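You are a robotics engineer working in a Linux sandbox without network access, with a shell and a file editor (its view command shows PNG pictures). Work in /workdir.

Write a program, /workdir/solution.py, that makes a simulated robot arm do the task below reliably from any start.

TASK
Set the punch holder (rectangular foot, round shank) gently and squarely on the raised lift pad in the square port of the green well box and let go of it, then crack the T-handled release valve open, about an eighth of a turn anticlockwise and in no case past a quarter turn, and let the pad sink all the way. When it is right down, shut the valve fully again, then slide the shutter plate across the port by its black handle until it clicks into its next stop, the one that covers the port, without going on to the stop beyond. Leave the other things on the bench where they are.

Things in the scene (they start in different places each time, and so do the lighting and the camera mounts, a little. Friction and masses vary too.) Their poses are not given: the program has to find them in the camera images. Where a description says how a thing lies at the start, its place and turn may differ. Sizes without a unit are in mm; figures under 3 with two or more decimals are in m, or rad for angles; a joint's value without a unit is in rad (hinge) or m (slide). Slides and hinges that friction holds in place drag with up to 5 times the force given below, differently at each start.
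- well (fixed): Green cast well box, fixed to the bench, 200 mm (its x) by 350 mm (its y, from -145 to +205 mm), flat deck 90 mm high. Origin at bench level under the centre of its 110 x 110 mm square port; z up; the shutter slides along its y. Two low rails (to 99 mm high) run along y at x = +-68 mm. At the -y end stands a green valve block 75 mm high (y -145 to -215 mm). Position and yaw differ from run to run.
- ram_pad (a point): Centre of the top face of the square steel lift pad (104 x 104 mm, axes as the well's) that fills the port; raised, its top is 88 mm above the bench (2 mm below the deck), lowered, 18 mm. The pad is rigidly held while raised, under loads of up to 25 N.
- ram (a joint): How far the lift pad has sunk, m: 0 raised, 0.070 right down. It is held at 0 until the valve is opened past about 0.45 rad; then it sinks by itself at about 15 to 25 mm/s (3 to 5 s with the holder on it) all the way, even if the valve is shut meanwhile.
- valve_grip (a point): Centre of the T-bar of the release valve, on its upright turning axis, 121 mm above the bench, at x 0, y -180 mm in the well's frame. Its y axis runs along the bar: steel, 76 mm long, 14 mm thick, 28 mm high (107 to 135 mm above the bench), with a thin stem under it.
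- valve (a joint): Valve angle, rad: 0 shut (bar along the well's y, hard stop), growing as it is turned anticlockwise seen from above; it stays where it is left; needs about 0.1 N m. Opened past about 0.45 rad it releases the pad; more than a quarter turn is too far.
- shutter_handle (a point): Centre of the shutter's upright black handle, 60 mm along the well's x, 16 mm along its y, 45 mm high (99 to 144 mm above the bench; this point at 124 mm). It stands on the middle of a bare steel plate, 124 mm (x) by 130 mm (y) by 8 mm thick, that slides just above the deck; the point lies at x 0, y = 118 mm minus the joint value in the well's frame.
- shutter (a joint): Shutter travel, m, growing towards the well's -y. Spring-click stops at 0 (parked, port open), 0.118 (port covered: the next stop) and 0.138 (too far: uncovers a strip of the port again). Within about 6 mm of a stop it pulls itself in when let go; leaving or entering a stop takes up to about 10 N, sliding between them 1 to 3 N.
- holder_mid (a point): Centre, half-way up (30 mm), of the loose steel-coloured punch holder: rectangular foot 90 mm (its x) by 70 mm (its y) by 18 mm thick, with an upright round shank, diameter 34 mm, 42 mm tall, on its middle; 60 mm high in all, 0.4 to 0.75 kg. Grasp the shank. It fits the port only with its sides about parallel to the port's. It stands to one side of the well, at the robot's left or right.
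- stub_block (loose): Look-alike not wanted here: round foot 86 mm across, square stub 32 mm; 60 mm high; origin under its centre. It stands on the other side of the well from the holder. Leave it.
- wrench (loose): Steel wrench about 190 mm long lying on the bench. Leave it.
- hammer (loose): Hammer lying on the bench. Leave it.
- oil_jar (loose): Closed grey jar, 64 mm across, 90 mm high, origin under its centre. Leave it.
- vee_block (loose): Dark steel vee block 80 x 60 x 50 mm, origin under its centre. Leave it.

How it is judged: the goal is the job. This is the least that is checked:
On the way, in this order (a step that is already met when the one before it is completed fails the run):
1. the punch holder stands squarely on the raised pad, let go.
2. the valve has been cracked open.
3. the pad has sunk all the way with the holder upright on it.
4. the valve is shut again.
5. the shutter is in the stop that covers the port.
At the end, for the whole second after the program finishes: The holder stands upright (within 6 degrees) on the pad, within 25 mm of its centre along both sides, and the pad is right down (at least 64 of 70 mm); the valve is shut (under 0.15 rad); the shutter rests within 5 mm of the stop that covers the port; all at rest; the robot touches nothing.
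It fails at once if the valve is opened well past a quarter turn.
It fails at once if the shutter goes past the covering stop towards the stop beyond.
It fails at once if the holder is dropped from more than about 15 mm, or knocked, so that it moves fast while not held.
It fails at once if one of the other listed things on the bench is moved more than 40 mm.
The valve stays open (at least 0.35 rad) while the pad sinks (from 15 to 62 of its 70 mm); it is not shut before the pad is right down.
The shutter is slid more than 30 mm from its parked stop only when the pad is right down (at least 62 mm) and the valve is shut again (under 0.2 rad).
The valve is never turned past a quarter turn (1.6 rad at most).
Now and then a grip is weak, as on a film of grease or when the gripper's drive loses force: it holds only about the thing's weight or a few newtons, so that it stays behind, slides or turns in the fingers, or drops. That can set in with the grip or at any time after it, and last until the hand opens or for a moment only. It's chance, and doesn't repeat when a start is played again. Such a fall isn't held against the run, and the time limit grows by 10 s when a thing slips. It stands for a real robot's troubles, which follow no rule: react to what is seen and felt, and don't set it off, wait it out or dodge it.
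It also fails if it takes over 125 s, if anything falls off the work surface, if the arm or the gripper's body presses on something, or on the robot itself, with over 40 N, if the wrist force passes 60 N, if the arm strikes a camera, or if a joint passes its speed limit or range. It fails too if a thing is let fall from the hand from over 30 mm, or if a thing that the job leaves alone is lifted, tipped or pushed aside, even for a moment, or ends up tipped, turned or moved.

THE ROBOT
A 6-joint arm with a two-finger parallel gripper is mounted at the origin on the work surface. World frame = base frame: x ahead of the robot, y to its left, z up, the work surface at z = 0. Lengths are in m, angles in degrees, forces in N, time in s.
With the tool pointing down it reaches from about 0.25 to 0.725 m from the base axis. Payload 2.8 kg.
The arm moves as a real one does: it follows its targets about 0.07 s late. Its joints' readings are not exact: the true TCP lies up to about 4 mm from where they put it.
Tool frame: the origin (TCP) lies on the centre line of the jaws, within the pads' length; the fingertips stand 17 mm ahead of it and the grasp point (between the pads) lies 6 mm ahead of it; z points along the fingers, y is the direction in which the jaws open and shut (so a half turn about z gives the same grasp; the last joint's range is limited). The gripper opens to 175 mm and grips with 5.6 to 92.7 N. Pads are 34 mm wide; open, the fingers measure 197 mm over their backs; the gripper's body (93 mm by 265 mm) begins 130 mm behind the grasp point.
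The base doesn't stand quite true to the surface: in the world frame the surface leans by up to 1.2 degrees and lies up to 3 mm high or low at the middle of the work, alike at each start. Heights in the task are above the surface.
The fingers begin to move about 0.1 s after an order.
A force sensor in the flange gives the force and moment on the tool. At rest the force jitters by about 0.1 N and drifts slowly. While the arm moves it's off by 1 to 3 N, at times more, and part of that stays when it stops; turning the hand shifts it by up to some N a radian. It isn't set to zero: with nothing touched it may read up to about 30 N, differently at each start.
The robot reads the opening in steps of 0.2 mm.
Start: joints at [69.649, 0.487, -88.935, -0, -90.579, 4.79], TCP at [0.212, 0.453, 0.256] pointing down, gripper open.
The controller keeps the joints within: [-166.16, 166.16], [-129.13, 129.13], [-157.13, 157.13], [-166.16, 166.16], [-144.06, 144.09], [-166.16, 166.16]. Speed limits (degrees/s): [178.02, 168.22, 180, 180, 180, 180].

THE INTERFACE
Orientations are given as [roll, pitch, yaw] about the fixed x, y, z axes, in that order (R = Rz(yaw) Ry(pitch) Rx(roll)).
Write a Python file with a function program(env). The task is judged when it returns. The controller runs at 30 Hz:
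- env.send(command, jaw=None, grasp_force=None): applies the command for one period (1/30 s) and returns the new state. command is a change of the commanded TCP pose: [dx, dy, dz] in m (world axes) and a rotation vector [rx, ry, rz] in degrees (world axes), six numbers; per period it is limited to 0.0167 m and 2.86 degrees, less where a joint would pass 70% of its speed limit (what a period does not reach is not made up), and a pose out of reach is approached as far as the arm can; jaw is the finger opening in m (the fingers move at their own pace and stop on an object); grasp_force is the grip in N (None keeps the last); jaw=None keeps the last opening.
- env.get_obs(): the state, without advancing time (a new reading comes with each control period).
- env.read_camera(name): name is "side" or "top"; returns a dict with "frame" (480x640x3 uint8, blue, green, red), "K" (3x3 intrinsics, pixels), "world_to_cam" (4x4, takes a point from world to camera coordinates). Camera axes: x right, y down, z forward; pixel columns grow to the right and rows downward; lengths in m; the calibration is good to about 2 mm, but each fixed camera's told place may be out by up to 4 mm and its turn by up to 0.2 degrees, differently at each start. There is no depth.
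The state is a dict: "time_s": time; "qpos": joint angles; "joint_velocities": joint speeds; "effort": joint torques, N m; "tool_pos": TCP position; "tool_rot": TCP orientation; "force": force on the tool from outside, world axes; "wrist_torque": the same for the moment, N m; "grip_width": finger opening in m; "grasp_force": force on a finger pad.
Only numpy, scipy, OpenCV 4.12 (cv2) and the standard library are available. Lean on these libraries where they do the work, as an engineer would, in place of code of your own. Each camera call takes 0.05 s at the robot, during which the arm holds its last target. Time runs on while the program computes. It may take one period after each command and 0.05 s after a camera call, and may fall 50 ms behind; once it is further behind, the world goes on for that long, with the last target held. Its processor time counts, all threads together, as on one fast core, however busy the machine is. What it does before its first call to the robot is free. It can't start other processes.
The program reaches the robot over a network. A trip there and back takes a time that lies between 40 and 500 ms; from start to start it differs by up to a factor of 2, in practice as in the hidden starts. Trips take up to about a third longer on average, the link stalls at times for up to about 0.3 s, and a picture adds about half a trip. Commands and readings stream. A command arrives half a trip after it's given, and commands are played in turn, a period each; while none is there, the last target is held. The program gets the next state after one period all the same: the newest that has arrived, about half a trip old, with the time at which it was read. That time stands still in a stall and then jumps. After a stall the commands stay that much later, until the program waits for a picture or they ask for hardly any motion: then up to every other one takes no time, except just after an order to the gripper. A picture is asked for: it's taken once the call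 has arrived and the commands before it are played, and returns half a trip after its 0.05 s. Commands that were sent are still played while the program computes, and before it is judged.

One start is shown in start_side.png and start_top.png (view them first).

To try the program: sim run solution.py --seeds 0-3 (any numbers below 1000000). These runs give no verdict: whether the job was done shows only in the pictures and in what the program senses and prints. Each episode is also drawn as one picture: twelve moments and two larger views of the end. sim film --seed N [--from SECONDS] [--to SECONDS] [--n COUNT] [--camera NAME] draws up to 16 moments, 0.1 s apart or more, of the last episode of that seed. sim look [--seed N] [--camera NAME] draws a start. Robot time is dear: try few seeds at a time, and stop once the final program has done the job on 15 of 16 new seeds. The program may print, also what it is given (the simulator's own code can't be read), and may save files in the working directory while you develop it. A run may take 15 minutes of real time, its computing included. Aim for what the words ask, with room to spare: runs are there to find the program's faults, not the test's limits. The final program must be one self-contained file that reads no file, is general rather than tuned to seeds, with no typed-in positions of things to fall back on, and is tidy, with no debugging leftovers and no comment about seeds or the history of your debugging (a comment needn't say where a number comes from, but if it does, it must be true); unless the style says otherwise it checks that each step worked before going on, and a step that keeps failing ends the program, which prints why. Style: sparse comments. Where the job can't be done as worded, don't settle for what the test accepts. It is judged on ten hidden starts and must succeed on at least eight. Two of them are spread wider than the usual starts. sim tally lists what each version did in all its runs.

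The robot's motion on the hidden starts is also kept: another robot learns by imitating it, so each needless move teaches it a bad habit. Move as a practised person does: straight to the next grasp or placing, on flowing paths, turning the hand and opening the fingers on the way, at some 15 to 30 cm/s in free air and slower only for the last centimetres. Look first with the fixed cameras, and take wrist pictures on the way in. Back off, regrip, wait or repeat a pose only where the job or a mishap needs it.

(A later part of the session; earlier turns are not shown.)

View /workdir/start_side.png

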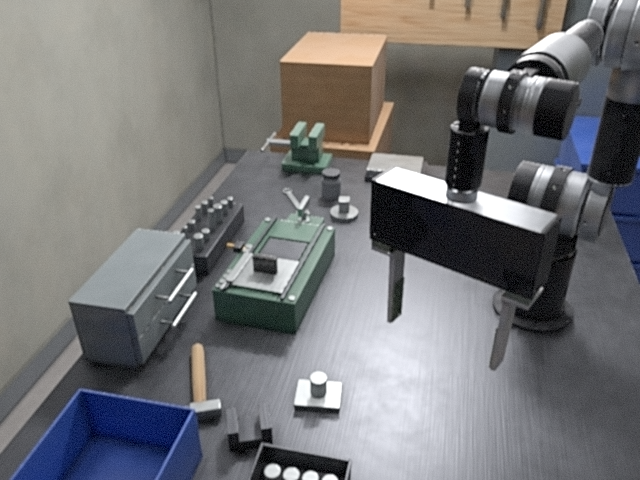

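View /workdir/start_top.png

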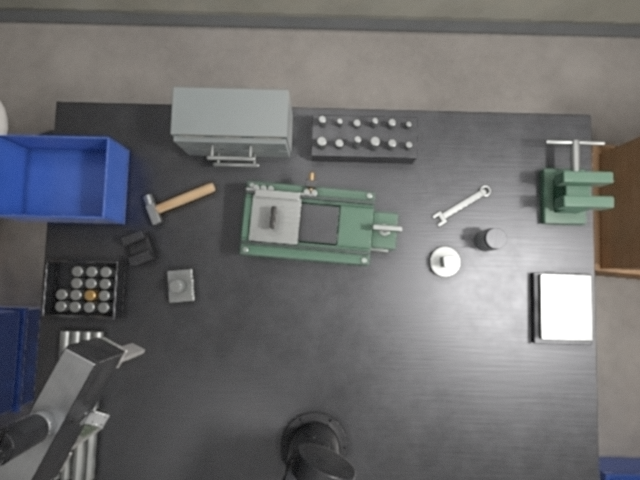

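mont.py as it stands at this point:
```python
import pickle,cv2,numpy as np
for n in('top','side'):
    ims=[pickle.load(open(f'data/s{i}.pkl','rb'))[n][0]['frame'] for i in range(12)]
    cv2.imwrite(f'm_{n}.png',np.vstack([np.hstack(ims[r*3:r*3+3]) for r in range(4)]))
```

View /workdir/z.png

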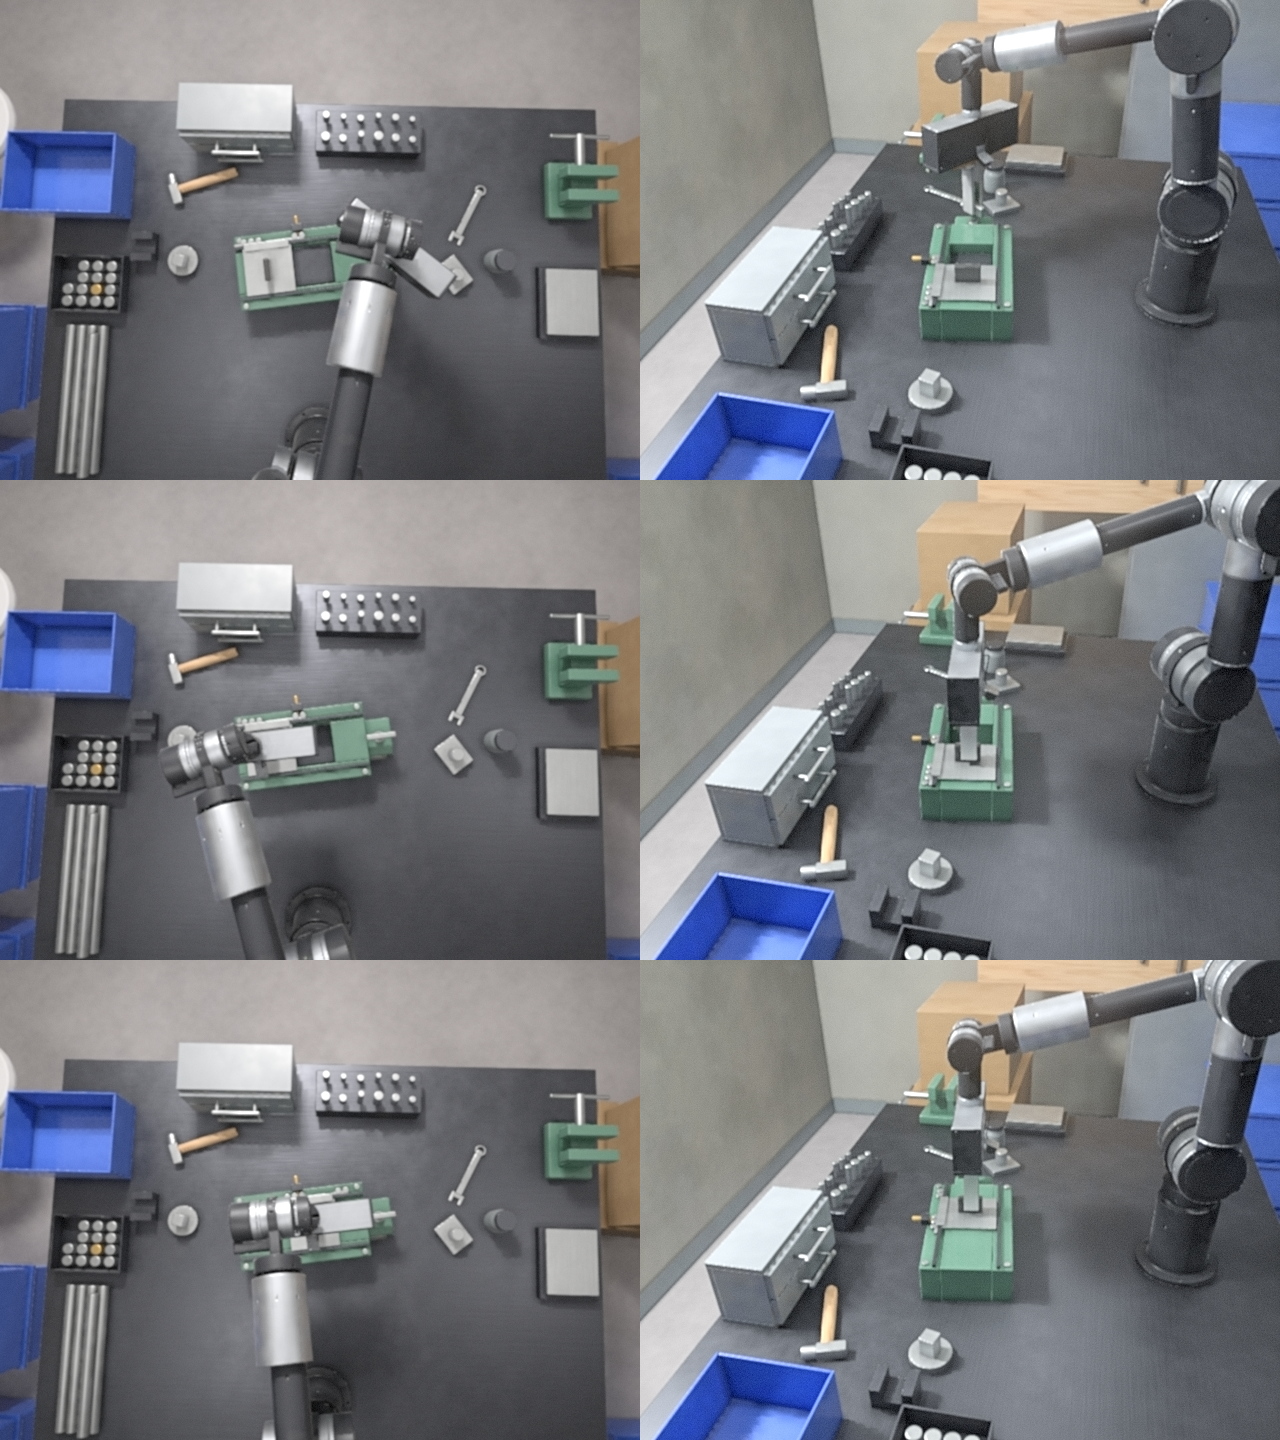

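```bash
cd /workdir; cat > solution.py <<'E'
"""Load the punch holder into the well, lower it with the valve and close the shutter.

Poses are (x, y, z, yaw) in the bench frame, in metres and radians.
"""
import cv2
import numpy as np
from scipy.ndimage import map_coordinates
from scipy.optimize import least_squares
from scipy.signal.windows import tukey
from scipy.spatial.transform import Rotation

cv2.setNumThreads(1)

RATE = 30
TRIES = 4

# Bench frame in the base frame: the fixed lean and height of the work surface.
BENCH = np.eye(4)
BENCH[:3, :3] = Rotation.from_rotvec([-0.0059, -0.0033, 0]).as_matrix()
BENCH[2, 3] = -0.0026

FINGERTIP = 0.017
SHANK, SHANK_GRIP_Z = 0.034, 0.044
FOOT = np.array([[45, 35, 0], [-45, 35, 0], [-45, -35, 0], [45, -35, 0]]) / 1e3
PAD_Z, PAD_STROKE, SINK_TIME = 0.088, 0.070, 5.0
BAR, VALVE_Y, VALVE_GRIP_Z, VALVE_OPEN = 0.014, -0.180, 0.126, np.pi / 4
HANDLE, HANDLE_Y, HANDLE_GRIP_Z, COVERED = 0.016, 0.118, 0.130, 0.118

# What the hand must clear, in the well's frame: x from, x to, y from, y to, height.
WELL_BOXES = np.array([[-100, 100, -215, 205, 100], [60, 140, 20, 205, 115],
                       [-30, 30, 110, 126, 144], [-10, 10, -218, -142, 135]]) / 1e3


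class Failure(Exception):
    pass


def rot_z(angle):
    c, s = np.cos(angle), np.sin(angle)
    return np.array([[c, -s, 0], [s, c, 0], [0, 0, 1]])


def to_bench(pose, points):
    return np.asarray(points, float) @ rot_z(pose[3]).T + pose[:3]


def to_local(pose, points):
    return (np.asarray(points, float) - pose[:3]) @ rot_z(pose[3])


def offset(pose, x=0.0, y=0.0, z=0.0, yaw=0.0):
    return np.r_[to_bench(pose, [x, y, z]), pose[3] + yaw]


def wrap(angle, period=np.pi):
    return (angle + period / 2) % period - period / 2


# ---------------------------------------------------------------- vision

def edge_model(*segments):
    """Points and tangents along edges given in mm; an edge is brighter on its left."""
    rows = []
    for a, b in np.array(segments) / 1e3:
        length = np.linalg.norm(b - a)
        n = max(2, round(length / 0.005))
        rows += [np.r_[a + (k + 0.5) / n * (b - a), (b - a) / length] for k in range(n)]
    return np.array(rows)


DECK_EDGES = edge_model(
    ((100, -135, 90), (100, 15, 90)), ((100, 70, 90), (100, 130, 90)),
    ((-95, -145, 90), (-55, -145, 90)), ((55, -145, 90), (95, -145, 90)),
    ((48, -55, 90), (-48, -55, 90)))
PLATE_EDGES = edge_model(
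    ((-55, 53, 99), (48, 53, 99)), ((48, 183, 99), (-55, 183, 99)),
    ((-62, 178, 99), (-62, 58, 99)))
NEAR_DECK_EDGES = edge_model(((-100, 195, 90), (-100, -135, 90)), ((55, 205, 90), (-95, 205, 90)))
NEAR_BASE_EDGE = edge_model(((-100, 195, 0), (-100, -135, 0)))
BAR_EDGES = edge_model(((7, -35, 135), (7, 35, 135)), ((-7, 35, 135), (-7, -35, 135)))
FOOT_EDGES = edge_model(
    ((45, -33, 18), (45, 33, 18)), ((43, 35, 18), (-43, 35, 18)),
    ((-45, 33, 18), (-45, -33, 18)), ((-43, -35, 18), (43, -35, 18)))


class View:
    """One picture with its projection from the bench frame; shift is a correction in pixels."""

    def __init__(self, shot, shift=(0.0, 0.0)):
        to_camera = shot["world_to_cam"] @ BENCH
        self.eye = np.linalg.inv(to_camera)[:3, 3]
        self.P = shot["K"] @ to_camera[:3]
        self.P[:2] += np.outer(shift, self.P[2])
        self.colour = cv2.GaussianBlur(shot["frame"].astype(np.float32), (0, 0), 0.7)
        self.grey = self.colour.mean(2)

    def project(self, points):
        h = points @ self.P[:, :3].T + self.P[:, 3]
        return h[..., :2] / h[..., 2:]

    def sample(self, uv):
        return map_coordinates(self.grey, [uv[..., 1], uv[..., 0]], order=1, mode="nearest")

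    def plan_view(self, image, z, corner, size, step):
        """The image resampled on the level plane z; columns run along x, rows along y."""
        grid = np.array([[step, 0, corner[0]], [0, step, corner[1]], [0, 0, z], [0, 0, 1]])
        return cv2.warpPerspective(image, self.P @ grid, size, borderMode=cv2.BORDER_REPLICATE,
                                   flags=cv2.INTER_LINEAR | cv2.WARP_INVERSE_MAP)

    def edges(self, pose, model):
        """Pixels of the model's edge points and their normals towards the bright side."""
        uv = self.project(to_bench(pose, model[:, :3]))
        along = self.project(to_bench(pose, model[:, :3] + 1e-3 * model[:, 3:])) - uv
        along /= np.linalg.norm(along, axis=1, keepdims=True)
        return uv, np.c_[along[:, 1], -along[:, 0]]

    def contrast(self, uv, normal):
        bright, dark = self.sample(uv + normal), self.sample(uv - normal)
        return np.tanh((bright - dark) / (0.06 * (bright + dark) + 2))

    def support(self, pose, model):
        """How well the picture shows the model at this pose, from -1 to 1."""
        return self.contrast(*self.edges(pose, model)).mean()

    def match(self, pose, model, reach):
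        """The strongest edge within reach pixels of each model point, its normal and weight."""
        uv, normal = self.edges(pose, model)
        steps = np.arange(-reach - 0.5, reach + 0.51, 0.25)
        across = uv[:, None] + steps[:, None] * normal[:, None]
        along = (normal[:, ::-1] * [1, -1])[:, None]
        profile = np.mean([self.sample(across + k * along) for k in (-1, 0, 1)], axis=0)
        slope, steps = profile[:, 4:] - profile[:, :-4], steps[2:-2]
        best, peak = slope.argmax(1), slope.max(1)
        hump = np.clip(slope - 0.7 * peak[:, None], 0, None) + 1e-9
        hump *= abs(steps - steps[best, None]) < 1.6
        found = uv + (hump @ steps / hump.sum(1))[:, None] * normal
        weight = np.clip(peak / (0.05 * profile.mean(1) + 2) - 0.3, 0, 1)
        return found, normal, weight * (best > 0) * (best < len(steps) - 1)


def refine(views, pose, model, reaches=(3, 2, 1.5)):
    """Fit x, y and yaw to the edges; views after the first count for less."""
    pose = np.array(pose, float)
    for reach in reaches:
        matches = [view.match(pose, model, reach) for view in views]

        def residuals(d):
            points = to_bench(pose + np.insert(d, 2, 0), model[:, :3])
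            parts = [trust * weight * ((view.project(points) - found) * normal).sum(1)
                     for view, (found, normal, weight), trust in zip(views, matches, (1, 0.2))]
            return np.concatenate(parts + [d * [20, 20, 1]])

        fit = least_squares(residuals, np.zeros(3), loss="soft_l1", f_scale=0.3,
                            x_scale=[1e-3, 1e-3, 1e-2])
        pose += np.insert(fit.x, 2, 0)
    return pose


def find_well(top):
    step, half, corner = 0.005, 50, np.array([0.05, -0.6])
    b, g, r = cv2.split(top.colour)
    green = np.clip((g - np.maximum(b, r)) / (g + 15) / 0.12, 0, 1)
    plan = top.plan_view(green, 0.09, corner, (190, 240), step)
    rows, cols = np.mgrid[-half:half + 1, -half:half + 1] * step * 1e3
    best, pose = 0.5, None
    for yaw in np.radians(np.arange(-180, 180, 4)):
        x = abs(cols * np.cos(yaw) + rows * np.sin(yaw))
        y = rows * np.cos(yaw) - cols * np.sin(yaw)
        body = (x < 100) & (abs(y - 30) < 175) | (x < 50) & (abs(y + 180) < 35)
        steel = (x < 60) & (y > -55) & (y < 183)
        scores = cv2.matchTemplate(plan, np.float32(body & ~steel), cv2.TM_CCOEFF_NORMED)
        _, score, _, cell = cv2.minMaxLoc(scores)
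        if score > best:
            best, pose = score, np.r_[corner + (np.array(cell) + half) * step, 0, yaw]
    if pose is None:
        return None
    bar = BAR_EDGES + [0, VALVE_Y, 0, 0, 0, 0]
    model = np.vstack([DECK_EDGES, PLATE_EDGES, bar])
    if to_local(pose, top.eye)[0] > -0.11:
        model = np.vstack([model, NEAR_DECK_EDGES])
    return refine([top], pose, model, (4, 2.5, 2))


def align_side(side, well):
    """The pixel shift that makes the side camera agree with the top camera about the well."""
    uv, normal = side.edges(well, np.vstack([DECK_EDGES, PLATE_EDGES]))
    shifts = np.mgrid[-8:8.1:0.33, -8:8.1:0.33].reshape(2, -1).T
    at = uv + shifts[:, None]
    slope = np.clip(side.sample(at + normal) - side.sample(at - normal), 0, None)
    return shifts[np.sqrt(slope).mean(1).argmax()]


def foot_scores(view, z, corner, size, step, yaws):
    """Support for the top face of the holder's foot at every yaw and cell of a level plane."""
    pad = round(0.06 / step)
    plan = view.plan_view(np.log(view.grey + 15), z + 0.018, corner - pad * step,
                          (size[0] + 2 * pad, size[1] + 2 * pad), step)
    plan = cv2.GaussianBlur(plan, (0, 0), 0.7)
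    gx, gy = cv2.Sobel(plan, cv2.CV_32F, 1, 0) / 8, cv2.Sobel(plan, cv2.CV_32F, 0, 1) / 8
    norm = np.hypot(gx, gy) + 1e-6
    strength, gx, gy = np.tanh(norm / 0.04), gx / norm, gy / norm
    scores = np.zeros((len(yaws), size[1], size[0]), np.float32)
    model = FOOT_EDGES[::2]
    for score, yaw in zip(scores, yaws):
        cells = np.rint(model[:, :3] @ rot_z(yaw).T / step).astype(int) + pad
        for tangent in np.unique(model[:, 3:], axis=0):
            nx, ny, _ = np.float32(rot_z(yaw + np.pi / 2) @ tangent)
            edge = strength * cv2.pow(np.maximum(gx * nx + gy * ny, 0), 8)
            for col, row, _ in cells[(model[:, 3:] == tangent).all(1)]:
                score += edge[row:row + size[1], col:col + size[0]]
    return scores / len(model)


def find_holder(top, side, well, on_well):
    """The best upright pose of the holder, on the well or on the bench, and its score."""
    step, yaws = 0.003, np.radians(np.arange(-90, 90, 6))
    if on_well:
        z, corner, size = PAD_Z, well[:2] - [0.15, 0.24], (100, 160)
    else:
        z, corner, size = 0.0, np.array([0.18, -0.63]), (195, 420)
    scores = foot_scores(top, z, corner, size, step, yaws)
    for score, aside in zip(scores, foot_scores(side, z, corner, size, step, yaws)):
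        score += 0.5 * cv2.dilate(aside, np.ones((3, 3), np.uint8))
    rows, cols = np.indices(scores.shape[1:])
    cells = np.dstack([corner[0] + cols * step, corner[1] + rows * step, np.full(rows.shape, z)])
    x, y, _ = to_local(well, cells).transpose(2, 0, 1)
    rim = 0.0 if on_well else 0.02
    scores *= ((abs(x) < 0.1 + rim) & (abs(y - 0.03) < 0.175 + rim)) == on_well
    k, row, col = np.unravel_index(scores.argmax(), scores.shape)
    pose = refine([top, side], np.r_[cells[row, col], yaws[k]], FOOT_EDGES)
    return pose, scores.max()
E
cat > t2.py <<'E'
from solution import *
import pickle,time,glob
np.set_printoptions(precision=2,suppress=True,linewidth=200)
ims=[]
for i in range(14):
    d=pickle.load(open(f'data/s{i}.pkl','rb'))
    t=time.time()
    top=View(d['top'][0]);side=View(d['side'][0])
    w=find_well(top);sh=align_side(side,w);side=View(d['side'][0],sh)
    h,s=find_holder(top,side,w,False);t=time.time()-t
    ht=refine([top],h,FOOT_EDGES);hs=refine([side],h,FOOT_EDGES)
    K=[1e3,1e3,1e3,57.3]
    h2,s2=find_holder(top,side,w,True)
    print(i,round(t,2),w*K,sh,h*K,round(s,2),round(s2,2),(hs-ht)*K,np.array([top.support(h,FOOT_EDGES),side.support(h,FOOT_EDGES),top.support(w,PLATE_EDGES),side.support(w,PLATE_EDGES)]))
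    row=[]
    for v,n in((top,'top'),(side,'side')):
        uv=v.project(to_bench(h,FOOT_EDGES[:,:3]));c=uv.mean(0).astype(int)-[40,36]
        im=cv2.resize(d[n][0]['frame'][c[1]:c[1]+72,c[0]:c[0]+80],(320,288),interpolation=cv2.INTER_CUBIC)
        for u in uv: cv2.circle(im,tuple(((u-c+.5)*4).astype(int)),1,(0,0,255),-1)
        ims.append(im)
ims+=ims[:2]
cv2.imwrite('z.png',np.vstack([np.hstack(ims[k:k+6]) for k in range(0,30,6)]))
E
python3 t2.py
```

View /workdir/z.png

```text
0 0.62 [514.53 118.71   0.   -11.34] [2.56 2.23] [427.03 438.84   0.    -8.14] 1.29 0.73 [-0.57  0.43  0.    0.56] [0.97 0.88 0.99 0.98]
1 0.5 [495.23  32.51   0.    -6.5 ] [-0.41 -0.41] [400.01 385.21   0.    14.72] 1.33 0.78 [ 1.04 -0.47  0.   -0.13] [0.99 0.88 0.99 0.73]
2 0.47 [516.7   82.02   0.    -9.31] [-1.4   2.23] [484.36 409.65   0.   -12.24] 1.27 0.73 [-0.35  3.12  0.    0.12] [0.95 0.86 0.99 0.95]
3 0.43 [451.18   8.25   0.    -7.28] [-0.08  0.91] [ 558.65 -331.41    0.     34.89] 1.31 0.87 [-1.62 -5.13  0.   -1.13] [1.   0.78 0.99 0.94]
4 0.45 [513.81 -50.92   0.     2.57] [-1.73  2.56] [492.12 282.77   0.   -13.86] 1.35 0.81 [-1.32  2.03  0.    0.68] [1.   0.85 0.99 0.69]
5 0.54 [ 535.07 -121.22    0.     -6.04] [-0.74  1.24] [605.1  351.89   0.   -32.58] 1.32 0.77 [-1.19  0.96  0.    0.49] [1.   0.87 0.95 0.66]
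6 0.6 [500.35  82.22   0.     3.75] [-1.4   0.91] [ 558.3  -317.06    0.     28.38] 1.27 0.85 [-6.1   3.9   0.   -2.09] [0.99 0.83 0.98 0.89]
7 0.57 [486.23  22.73   0.     8.82] [-2.06  1.24] [ 472.31 -373.44    0.     38.6 ] 1.18 0.96 [ 0.79 -1.42  0.   -1.3 ] [1.   0.59 0.99 0.78]
8 0.45 [644.2   76.64   0.     6.13] [ 1.9  -0.41] [452.14 439.45   0.     4.31] 1.34 0.85 [-1.07  1.31  0.    0.45] [1.   0.88 1.   0.93]
9 0.46 [424.95  47.04   0.     8.58] [0.58 4.54] [ 582.03 -320.3     0.     -6.2 ] 1.33 0.78 [ 3.76 -0.37  0.    1.03] [1.   0.9  0.99 0.88]
10 0.7 [ 556.89 -106.68    0.     -8.18] [-0.08  2.89] [402.48 336.95   0.    18.89] 1.33 0.75 [-2.1   3.62  0.    0.14] [0.99 0.74 0.99 0.76]
11 0.49 [553.13 -82.15   0.    10.23] [-3.38  0.25] [367.21 360.51   0.     3.25] 1.35 0.79 [ 1.11  1.24  0.   -0.18] [1.   0.87 0.99 0.73]
12 0.51 [521.29  87.91   0.    -9.93] [-0.41  0.58] [ 535.66 -345.79    0.     19.4 ] 1.25 0.86 [ 5.39 -4.4   0.   -0.42] [0.99 0.77 1.   0.91]
13 0.73 [583.12 -51.59   0.    -5.44] [1.57 1.24] [491.2  298.7    0.   -18.65] 1.34 0.7 [-0.61 -0.37  0.    0.61] [0.98 0.89 0.99 0.91]
```

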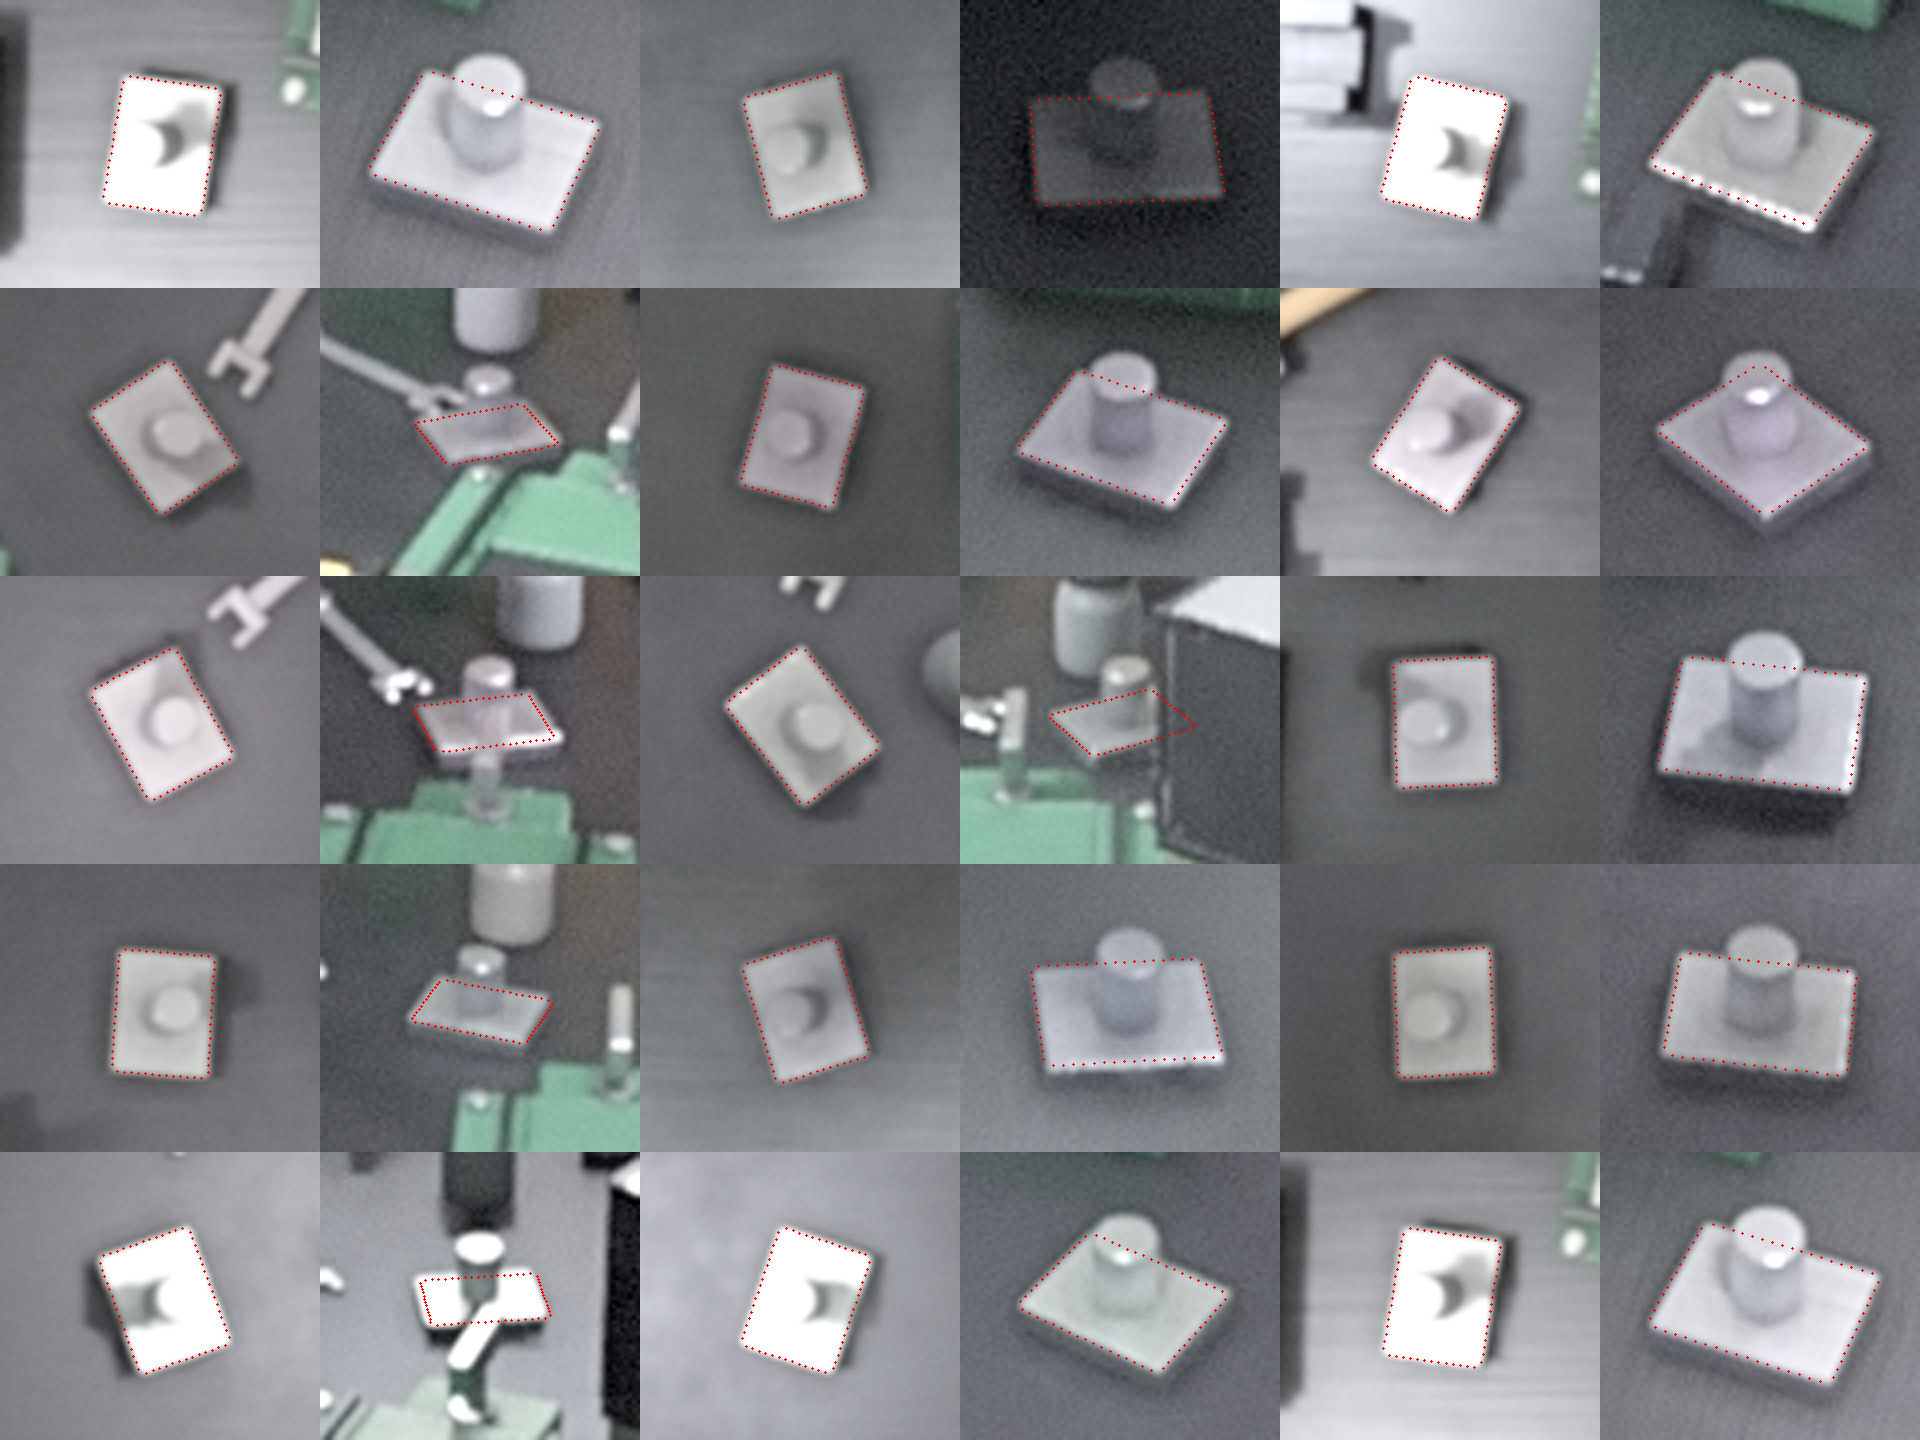

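```bash
cd /workdir; python3 - <<'E'
s=open('solution.py').read()
s=s[:s.index("def find_holder")]
s=s.replace("NEAR_BASE_EDGE = edge_model(((-100, 195, 0), (-100, -135, 0)))\n","")
s+='''def holder_scores(views, well, on_well):
    """Scores of upright holder poses on the well or on the bench, and the grid they lie on."""
    step, yaws = 0.003, np.radians(np.arange(-90, 90, 6))
    if on_well:
        z, corner, size = PAD_Z, well[:2] - [0.15, 0.24], (100, 160)
    else:
        z, corner, size = 0.0, np.array([0.18, -0.63]), (195, 420)
    scores, aside = (foot_scores(view, z, corner, size, step, yaws) for view in views)
    for score, extra in zip(scores, aside):
        score += 0.5 * cv2.dilate(extra, np.ones((3, 3), np.uint8))
    rows, cols = np.indices(scores.shape[1:])
    cells = np.dstack([corner[0] + cols * step, corner[1] + rows * step, np.full(rows.shape, z)])
    x, y, _ = to_local(well, cells).transpose(2, 0, 1)
    rim = 0.0 if on_well else 0.02
    scores *= ((abs(x) < 0.1 + rim) & (abs(y - 0.03) < 0.175 + rim)) == on_well
    return scores, cells, yaws


def best_holder(views, scores, cells, yaws):
    k, row, col = np.unravel_index(scores.argmax(), scores.shape)
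    return refine(views, np.r_[cells[row, col], yaws[k]], FOOT_EDGES), scores.max()


def best_fit(view, model, values, pose_of):
    """The value whose pose the picture supports best, and that support."""
    support = np.array([view.support(pose_of(value), model) for value in values])
    weight = np.clip(support - support.max() + 0.1, 0, None)
    weight *= abs(np.arange(len(values)) - support.argmax()) < 8
    return np.average(values, weights=weight), support.max()


# ---------------------------------------------------------------- motion

def ease(distance, speed, ramp=0.5):
    """Progress from 0 to 1, one entry a period, with smooth ramps to a cruising speed."""
    cruise = abs(distance) / speed
    ramp = max(0.15, ramp * min(1, np.sqrt(cruise / ramp)))
    total = max(cruise, ramp) + ramp
    rate = tukey(int(np.ceil(total * RATE)) + 2, 2 * ramp / total)[1:-1]
    return np.cumsum(rate) / rate.sum()


def delayed(progress, start, length):
    return np.interp(np.arange(length) - start, np.arange(len(progress)), progress, left=0)


def box_gaps(well, points):
    """Level distance from each point to each of the well's boxes."""
    local = to_local(well, points)[:, None, :2]
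    outside = np.maximum(WELL_BOXES[:, [0, 2]] - local, local - WELL_BOXES[:, [1, 3]])
    return np.linalg.norm(np.clip(outside, 0, None), axis=2)


def plan_transfer(start, goal, well, loaded=False):
    """Rise, cross and descend, overlapping the three as far as the clearance allows."""
    if loaded:
        radius, hang, clutter, down_speed = 0.065, SHANK_GRIP_Z + 0.025, 0.03, 0.11
    else:
        radius, hang, clutter, down_speed = 0.055, FINGERTIP + 0.015, 0.065, 0.18
    span = (goal - start) * [1, 1, 0, 1]
    length = np.linalg.norm(span[:2])
    cross = max(ease(length, 0.28), ease(span[3], np.radians(78), 0.35), key=len)
    heights = np.where(box_gaps(well, start[:3] + np.outer(cross, span[:3])) < radius,
                       WELL_BOXES[:, 4], clutter).max(1)
    from_end = np.minimum(cross, 1 - cross) * (length + 0.04 * abs(span[3]))
    floor = np.where(from_end > 0.003, heights + hang, 0)
    if not loaded and start[2] > PAD_Z:
        floor[(floor > 0) & (box_gaps(well, start[None, :3])[0, 0] == 0)] = np.maximum(
            floor, PAD_Z + 0.06 + hang)[(floor > 0) & (box_gaps(well, start[None, :3])[0, 0] == 0)]
    top = max(start[2], goal[2], floor.max() + 0.006)
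    up, down = ease(top - start[2], 0.2, 0.4), ease(top - goal[2], down_speed, 0.6)

    def heights_for(cross_at, down_at):
        n = max(len(up), cross_at + len(cross), down_at + len(down))
        return (start[2] + (top - start[2]) * delayed(up, 0, n)
                + (goal[2] - top) * delayed(down, down_at, n))

    def clears(cross_at, down_at):
        return (heights_for(cross_at, down_at)[cross_at:cross_at + len(cross)] >= floor).all()

    cross_at = next(k for k in range(len(up) + 1) if clears(k, k + len(cross)))
    end = cross_at + len(cross)
    down_at = next(k for k in range(max(0, end - len(down)), end + 1) if clears(cross_at, k))
    z = heights_for(cross_at, down_at)
    path = start + np.outer(delayed(cross, cross_at, len(z)), span)
    path[:, 2] = z
    return path


class Arm:
    """Streams TCP poses with the tool square to the bench. The jaws close along the pose's y."""

    def __init__(self, env):
        self.env = env
        self.read(env.get_obs())
        self.target = self.pose.copy()
        self.unloaded = self.force
        square = BENCH[:3, :3] @ rot_z(self.pose[3]) @ np.diag([1, -1, -1])
        self.tilt = Rotation.from_matrix(square @ self.rotation.T).as_rotvec()
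        self.order = {}

    def read(self, state):
        self.time, self.width = state["time_s"], state["grip_width"]
        self.force = state["force"] @ BENCH[:3, :3]
        self.rotation = Rotation.from_euler("xyz", state["tool_rot"], degrees=True).as_matrix()
        x_axis = self.rotation[:, 0] @ BENCH[:3, :3]
        self.pose = np.r_[(state["tool_pos"] - BENCH[:3, 3]) @ BENCH[:3, :3],
                          np.arctan2(x_axis[1], x_axis[0])]

    def jaws(self, opening=None, force=None):
        """The order goes out with the next step."""
        self.order = {"jaw": opening, "grasp_force": force}

    def step(self, target):
        delta = target - self.target
        turn = BENCH[:3, 2] * delta[3] + 0.1 * self.tilt
        self.read(self.env.send(np.r_[BENCH[:3, :3] @ delta[:3], np.degrees(turn)], **self.order))
        self.target, self.tilt, self.order = np.array(target), 0.9 * self.tilt, {}

    def follow(self, path):
        for target in path:
            self.step(target)

    def hold(self, seconds):
        self.follow([self.target] * round(seconds * RATE))

    def line(self, goal, speed):
        span = goal - self.target
        self.follow(self.target + np.outer(ease(np.linalg.norm(span[:3]), speed), span))

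    def brake(self, velocity):
        for share in np.linspace(1, 0, 10)[1:]:
            self.step(self.target + share * velocity)

    def give(self, free_axis=np.zeros(3)):
        """A step that relieves the strain of holding a fixed part, except along free_axis."""
        load = self.force - self.unloaded
        load -= np.clip(load, -4, 4)
        error = self.pose[:3] + load / 40e3 - self.target[:3]
        error -= free_axis * (error @ free_axis)
        return np.r_[np.clip(0.15 * error, -5e-4, 5e-4), 0]

    def comply(self, seconds):
        for _ in range(round(seconds * RATE)):
            self.step(self.target + self.give())

    def comply_until(self, done, timeout):
        for _ in range(round(timeout * RATE)):
            if done():
                return True
            self.step(self.target + self.give())
        return done()

    def close(self, opening, force):
        """Close the jaws from this opening and wait until they are seen to have stopped."""
        self.jaws(0.0, force)
        widths, forces, opened = {}, [self.force], False
        for _ in range(3 * RATE):
            self.step(self.target)
            arrived = np.linalg.norm(self.pose[:3] - self.target[:3]) < 0.015
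            opened |= self.width > opening - 0.004
            if self.width > opening - 0.004:
                forces.append(self.force)
            elif arrived and opened:
                widths[self.time] = self.width
                last = list(widths.values())[-3:]
                if len(last) == 3 and np.ptp(last) < 0.0008:
                    break
        self.unloaded = np.median(forces[-4:], axis=0)

    def clamp(self, thickness, opening, force):
        """Take hold of a fixed part lightly, centre on it and firm up; False if it is missed."""
        self.close(opening, 8)
        excess = self.width - thickness
        if not -0.004 < excess < 0.025:
            return False
        axis = rot_z(self.target[3])[:, 1]
        push = (self.force - self.unloaded) @ axis
        centre = self.pose[:3] + axis * np.clip(push / 8, -1, 1) * max(excess, 0) / 2
        self.jaws(force=force)
        self.line(np.r_[centre, self.target[3]], 0.03)
        return True

    def release(self, opening):
        self.jaws(opening, 30)
        self.hold(0.27)

    def wrist_yaw(self, place, yaw, then=0.0):
        """The half-turn twin of yaw that is near, and keeps the last joint in range after then."""
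        bearing = np.arctan2(place[1], place[0])
        twins = wrap(yaw) + np.pi * np.array([-1, 0, 1])
        strain = np.maximum(abs(twins - bearing), abs(twins + then - bearing))
        cost = abs(twins - self.target[3]) + 0.3 * strain + 10 * (strain > np.radians(145))
        return twins[cost.argmin()]


# ---------------------------------------------------------------- the job

class Job:
    def __init__(self, env):
        self.env = env
        for _ in range(TRIES):
            top, side = View(env.read_camera("top")), env.read_camera("side")
            self.well = find_well(top)
            if self.well is not None:
                break
        else:
            raise Failure("the well is not in view")
        self.side_shift = align_side(View(side), self.well)
        self.first_views = top, View(side, self.side_shift)
        self.arm = Arm(env)
        # Where the arm finds a place, less where the top camera sees it.
        self.bias = np.zeros(4)

    def look(self, name):
        return View(self.env.read_camera(name), self.side_shift if name == "side" else (0, 0))

    def go(self, goal):
        self.arm.follow(plan_transfer(self.arm.target, goal, self.well))

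    def run(self):
        self.load_holder()
        self.lower_pad()
        self.shut_valve()
        self.close_shutter()

    # The holder

    def locate_holder(self, views):
        """The holder's pose on the bench or, after a mishap, on the well; None if unseen."""
        holder, score = best_holder(views, *holder_scores(views, self.well, False))
        if views is not self.first_views:
            there, there_score = self.holder_on_well(views)
            if there_score > score:
                holder, score = there, there_score
        print("DBG locate", holder.round(4), score)
        return holder if score > 0.9 else None

    def holder_on_well(self, views):
        scores, cells, yaws = holder_scores(views, self.well, True)
        empty = holder_scores(self.first_views, self.well, True)[0]
        holder, score = best_holder(views, scores - np.clip(empty - 0.5, 0, None), cells, yaws)
        x, y, _ = to_local(self.well, to_bench(holder, FOOT)).T
        if abs(x).max() > 0.064 or y.max() > 0.055:
            holder[2] = 0.099
            holder = refine(views, holder, FOOT_EDGES)
        return holder, score

    def search_holder(self):
        """Swing the arm out of the cameras' way and look for the holder."""
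        bearing = np.arctan2(self.arm.target[1], self.arm.target[0])
        for away in np.array([-1.0, 1.0]) * (1 if bearing > 0 else -1):
            lookout = np.r_[rot_z(away)[:2, 0] * 0.42, 0.24, 0]
            lookout[3] = self.arm.wrist_yaw(lookout, self.arm.target[3])
            self.go(lookout)
            holder = self.locate_holder((self.look("top"), self.look("side")))
            if holder is not None:
                return holder
        raise Failure("the holder is not standing upright anywhere in view")

    def shank_grasp(self, holder):
        """Jaws along the well's y if there is room: then a camera error in x, where the port
        is tight, is the same at the pick and at the pad and cancels."""
        grasp = holder + [0, 0, SHANK_GRIP_Z, 0]
        tall = WELL_BOXES[:, 4] > grasp[2] - FINGERTIP - 0.008
        fingers = [[x, y, 0] for x in (-0.017, 0.017) for y in (-0.044, 0.044)]

        def room(yaw):
            gaps = box_gaps(self.well, to_bench(np.r_[grasp[:3], yaw], fingers))
            return gaps[:, tall].min(initial=0.012)

        yaw = max(self.well[3] + np.radians([0, 30, -30, 60, -60, 90]), key=room)
        grasp[3] = self.arm.wrist_yaw(grasp, yaw)
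        return grasp

    def carry_holder(self, holder):
        """Pick the holder up and stand it on the pad; False if it is missed or lost."""
        arm, opening = self.arm, 0.064
        grasp = self.shank_grasp(holder)
        arm.jaws(opening, 30)
        self.go(grasp)
        arm.close(opening, 30)
        if abs(arm.width - SHANK) > 0.005:
            arm.release(opening)
            return False
        goal = offset(self.well, y=-0.001, z=PAD_Z + SHANK_GRIP_Z + 0.001)
        goal[3] = arm.wrist_yaw(goal, grasp[3] + self.well[3] - holder[3])
        path, loads = plan_transfer(arm.target, goal, self.well, loaded=True), []
        # A soft grip for the landing lets the shank slide rather than overload the pad.
        soften = np.flatnonzero(path[:, 2] > goal[2] + 0.02)[-1:]
        for k, target in enumerate(path):
            velocity = target - arm.target
            if k in soften:
                arm.jaws(force=11)
            arm.step(target)
            loads.append(arm.force[2])
            if arm.width < SHANK - 0.008:
                arm.jaws(opening, 30)
                arm.brake(velocity * [1, 1, velocity[2] > 0, 1])
                return False
        hanging = np.median(loads[len(loads) // 2:])
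        while arm.target[2] > goal[2] - 0.007:
            arm.step(arm.target - [0, 0, 0.003 / RATE, 0])
            if arm.pose[2] < goal[2] + 0.002 and arm.force[2] > hanging + 4:
                break
        print("DBG setdown", (arm.pose - goal).round(4), (arm.target - goal).round(4), arm.force[2] - hanging)
        self.set_down = arm.pose.copy()
        arm.release(opening)
        return True

    def is_seated(self, holder):
        x, y, _ = to_local(self.well, to_bench(holder, FOOT)).T
        square = abs(wrap(holder[3] - self.well[3], np.pi / 2)) < np.radians(6)
        return square and abs(x).max() < 0.053 and -0.053 < y.min() and y.max() < 0.051

    def load_holder(self):
        """Ends with the hand on the shut valve, from where the cameras can see the port."""
        holder = self.locate_holder(self.first_views)
        for _ in range(TRIES):
            if holder is None:
                holder = self.search_holder()
            if not self.carry_holder(holder):
                print("The holder was missed or slipped out; looking for it.")
                holder = None
                continue
            self.grasp_valve(0.0)
            holder, score = self.holder_on_well((self.look("top"), self.look("side")))
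            print("DBG placed", to_local(self.well, holder[:3]).round(4), np.degrees(wrap(holder[3] - self.well[3])), score)
            if score > 0.8 and self.is_seated(holder):
                self.holder = holder
                self.learn_bias()
                return
            print("The holder is not squarely on the pad; setting it again.")
            self.arm.release(0.05)
            if score <= 0.8:
                holder = None
        raise Failure("the holder could not be set squarely on the pad")

    def learn_bias(self):
        """The jaws were centred on the shank and on the valve bar, both placed by the camera."""
        axes = np.array([rot_z(self.set_down[3])[:2, 1], rot_z(self.well[3])[:2, 0]])
        errors = [self.set_down - self.holder, self.arm.target - offset(self.well, y=VALVE_Y)]
        along = np.clip((axes * np.array(errors)[:, :2]).sum(1), -0.008, 0.008)
        self.bias[:2] = np.linalg.solve(axes.T @ axes + 0.1 * np.eye(2), axes.T @ along)
        print("DBG bias", self.bias.round(4), along.round(4))

    # The valve

    def grasp_valve(self, angle):
        grasp = offset(self.well, y=VALVE_Y, z=VALVE_GRIP_Z) + self.bias
        self.shut_yaw = self.arm.wrist_yaw(grasp, self.well[3], VALVE_OPEN)
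        grasp[3] = self.shut_yaw + angle
        self.arm.jaws(0.05)
        self.go(grasp)
        if not self.arm.clamp(BAR, 0.05, 22):
            raise Failure("the valve bar is not between the fingers")

    def turn_valve(self, angle):
        """Turn the hand to this valve angle; a bar that lags behind holds the jaws apart."""
        arm, yaw = self.arm, self.shut_yaw + angle
        for attempt in range(TRIES):
            span = yaw - arm.target[3]
            for share in np.diff(ease(span, np.radians(55), 0.35), prepend=0):
                arm.step(arm.target + arm.give() + [0, 0, 0, share * span])
            turned = arm.comply_until(lambda: abs(wrap(arm.pose[3] - yaw)) < np.radians(1), 2)
            print("DBG turn", turned, arm.width, (arm.force - arm.unloaded).round(1))
            if turned and abs(arm.width - BAR) < 0.0035:
                return
            print("The valve bar did not follow the hand; gripping it again.")
            arm.release(0.06)
            arm.close(0.06, 22 + 4 * attempt)
        raise Failure("the valve does not turn")

    def lower_pad(self):
        self.turn_valve(VALVE_OPEN)
        opened = self.arm.time
        #SINK
        self.arm.comply_until(lambda: self.arm.time > opened + SINK_TIME, SINK_TIME + 1)

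    def shut_valve(self):
        """Ends with the hand on the shutter handle, from where the top camera sees the valve."""
        for _ in range(TRIES):
            self.turn_valve(np.radians(-1.5))
            self.arm.release(0.05)
            self.grasp_shutter(0.0)
            angle, support = best_fit(self.look("top"), BAR_EDGES, np.radians(np.arange(-15, 95)),
                                      lambda yaw: offset(self.well, y=VALVE_Y, yaw=yaw))
            print("DBG valve", np.degrees(angle), support)
            if angle < 0.1 or support < 0.6:
                return
            print("The valve is not fully shut; turning it again.")
            self.arm.release(0.05)
            self.grasp_valve(angle)
        raise Failure("the valve does not shut")

    # The shutter

    def grasp_shutter(self, travel):
        grasp = offset(self.well, y=HANDLE_Y - travel, z=HANDLE_GRIP_Z) + self.bias
        grasp[3] = self.arm.wrist_yaw(grasp, self.well[3])
        self.arm.jaws(0.05)
        self.go(grasp)
        if not self.arm.clamp(HANDLE, 0.05, 20):
            raise Failure("the shutter handle is not between the fingers")
        print("DBG handle", to_local(grasp, self.arm.target[:3]).round(4))

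    def shutter_travel(self, side):
        return best_fit(side, PLATE_EDGES, np.arange(-0.01, 0.15, 0.001),
                        lambda travel: offset(self.well, y=-travel))

    def close_shutter(self):
        arm, along, travel = self.arm, -rot_z(self.well[3])[:, 1], 0.0
        parked, _ = self.shutter_travel(self.first_views[1])
        for attempt in range(TRIES):
            if attempt:
                print("The shutter is not in its stop; sliding it again.")
                self.grasp_shutter(travel)
            span = COVERED - travel
            for share in np.diff(ease(span, 0.09, 0.6), prepend=0):
                arm.step(arm.target + arm.give(along) + np.r_[share * span * along, 0])
            arm.hold(0.1)
            arm.release(0.05)
            arm.line(arm.target + [0, 0, 0.05, 0], 0.18)
            arm.hold(0.1)
            travel, support = self.shutter_travel(self.look("side"))
            travel -= parked
            print("DBG shutter", travel, parked, support)
            if support < 0.3:
                raise Failure("the shutter cannot be seen")
            if abs(travel - COVERED) < 0.006:
                return
        raise Failure("the shutter does not reach the stop that covers the port")


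def program(env):
    try:
        Job(env).run()
        print("Done: holder lowered, valve shut, port covered.")
    except Failure as failure:
        print(f"Stopped: {failure}.")
'''
s=s.replace('''    if not loaded and start[2] > PAD_Z:
        floor[(floor > 0) & (box_gaps(well, start[None, :3])[0, 0] == 0)] = np.maximum(
            floor, PAD_Z + 0.06 + hang)[(floor > 0) & (box_gaps(well, start[None, :3])[0, 0] == 0)]
''','')
s=s.replace('''    heights = np.where(box_gaps(well, start[:3] + np.outer(cross, span[:3])) < radius,
                       WELL_BOXES[:, 4], clutter).max(1)
''','''    near = box_gaps(well, start[:3] + np.outer(cross, span[:3])) < radius
    heights = np.where(near, WELL_BOXES[:, 4], clutter).max(1)
    if not loaded:
        # The holder may be standing on the well.
        heights[near[:, 0]] = 0.152
''')
s=s.replace("self.arm.wrist_yaw(grasp, self.well[3], VALVE_OPEN)","self.arm.wrist_yaw(grasp, self.well[3] + np.pi / 2, VALVE_OPEN)")
open('solution.py','w').write(s)
E
mkdir -p logs; cat > harness.txt <<'E'

import pickle, time as _t
_program=program
class _Env:
    def __init__(s,e): s.e=e; s.log=[]; s.pics=[]; s.name='/workdir/logs/%d.pkl'%_t.time_ns()
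    def get_obs(s): return s.e.get_obs()
    def send(s,c,**k):
        o=s.e.send(c,**k); s.log.append((np.array(c),k,o)); return o
    def read_camera(s,n):
        r=s.e.read_camera(n); s.pics.append((n,len(s.log),s.e.get_obs()['time_s'],r)); return r
def program(env):
    e=_Env(env); print(e.name)
    try: _program(e)
    finally: pickle.dump((e.log,e.pics),open(e.name,'wb'))
E
sed 's/#SINK/while self.arm.time < opened + 6: self.look("side"); self.arm.comply(.1)\n        self.look("top")/' solution.py | cat - harness.txt > dev.py; sim run dev.py --seeds 0-3
```

```text
seed 0: ran (31.24 s, 0.28 s of it while the program computed)
  peaks (forces smoothed over 0.04 s; joint_speed as a share of its limit): {'wrist_N': 13.38, 'joint_speed': 0.33}
  printed:
    /workdir/logs/1799217759739951287.pkl
    DBG locate [ 0.427   0.4388  0.     -0.1421] 1.2890899
    DBG setdown [0.0004 0.0003 0.     0.0001] [ 0.     -0.     -0.0022  0.    ] 4.189570426925119
    DBG placed [-0.0012  0.0006  0.088 ] 0.22152997722033865 0.8838212
    DBG bias [-0.0014 -0.0007  0.      0.    ] [-0.0012 -0.0014]
    DBG turn True 0.014018000000000001 [ 0.8 -2.4  7.7]
    DBG turn True 0.014507 [ 3.  -1.4  5. ]
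    DBG handle [0.0001 0.0009 0.0006]
    DBG valve -1.1379870336582774 0.89444774
    DBG shutter 0.11672316905355978 0.0006681067302446005 0.64875966
    Done: holder lowered, valve shut, port covered.
seed 1: ran (31.82 s, 0.32 s of it while the program computed)
  peaks (forces smoothed over 0.04 s; joint_speed as a share of its limit): {'wrist_N': 26.21, 'joint_speed': 0.31}
  printed:
    /workdir/logs/1799217760078749787.pkl
    DBG locate [0.4    0.3852 0.     0.2565] 1.3313127
    DBG setdown [ 0.0003  0.0003 -0.      0.    ] [ 0.     -0.     -0.0023  0.    ] 4.298642859057104
    DBG placed [-0.0019  0.0026  0.088 ] -0.04335542816378431 1.2175369
    DBG bias [ 0.0052 -0.0048  0.      0.    ] [-0.0023  0.0065]
    DBG turn True 0.014018000000000001 [-11.5 -17.7   9. ]
    DBG turn True 0.014344 [ 7.5  0.4 -2.4]
    DBG handle [0.     0.0004 0.0006]
    DBG valve -0.6093605817687716 0.9189172
    DBG shutter 0.11368946978743223 0.003576602564119528 0.5439814
    Done: holder lowered, valve shut, port covered.
seed 2: ran (32.19 s, 0.25 s of it while the program computed)
  peaks (forces smoothed over 0.04 s; joint_speed as a share of its limit): {'wrist_N': 26.46, 'joint_speed': 0.33}
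  printed:
    /workdir/logs/1799217759739987687.pkl
    DBG locate [ 0.4844  0.4097  0.     -0.2137] 1.2708672
    DBG setdown [ 0.0023  0.0004  0.0019 -0.0001] [ 0.     -0.     -0.0041  0.    ] 31.27219622003395
    DBG placed [-0.002   0.0009  0.088 ] 0.47596172958472033 1.165496
    DBG bias [-0.0028 -0.0009  0.      0.    ] [-0.0014 -0.0029]
    DBG turn True 0.014018000000000001 [-3.8 -3.2  7.8]
    DBG turn True 0.014344 [4.4 5.9 4.9]
    DBG handle [0.0002 0.0007 0.0006]
    DBG valve -0.7827057193924825 0.92927116
    DBG shutter 0.11423225380769483 0.00026980627932529346 0.6955622
    Done: holder lowered, valve shut, port covered.
seed 3: ran (32.52 s, 0.26 s of it while the program computed)
  peaks (forces smoothed over 0.04 s; joint_speed as a share of its limit): {'wrist_N': 19.44, 'joint_speed': 0.35}
  printed:
    /workdir/logs/1799217759739557067.pkl
    DBG locate [ 0.5587 -0.3314  0.      0.6088] 1.3130128
    DBG setdown [0.0004 0.0002 0.     0.    ] [ 0.     -0.     -0.0023  0.    ] 4.9314909623499945
    DBG placed [ 0.0006 -0.0051  0.088 ] 0.4063943734291321 1.2658858
    DBG bias [0.0013 0.0026 0.     0.    ] [0.0031 0.0008]
    DBG turn True 0.014018000000000001 [ 4.2 -1.3  2.1]
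    DBG turn True 0.014344 [-2.  -8.5 -6.3]
    DBG handle [0.0001 0.0007 0.0006]
    DBG valve 2.1222717565049964 0.8783303
    DBG shutter 0.11454814813576863 0.0010624812392980305 0.65624803
    Done: holder lowered, valve shut, port covered.
seed 0 drawn, picture: /workdir/pics/film_20_0.png
seed 1 drawn, picture: /workdir/pics/film_20_1.png
seed 2 drawn, picture: /workdir/pics/film_20_2.png
seed 3 drawn, picture: /workdir/pics/film_20_3.png
4 run
```

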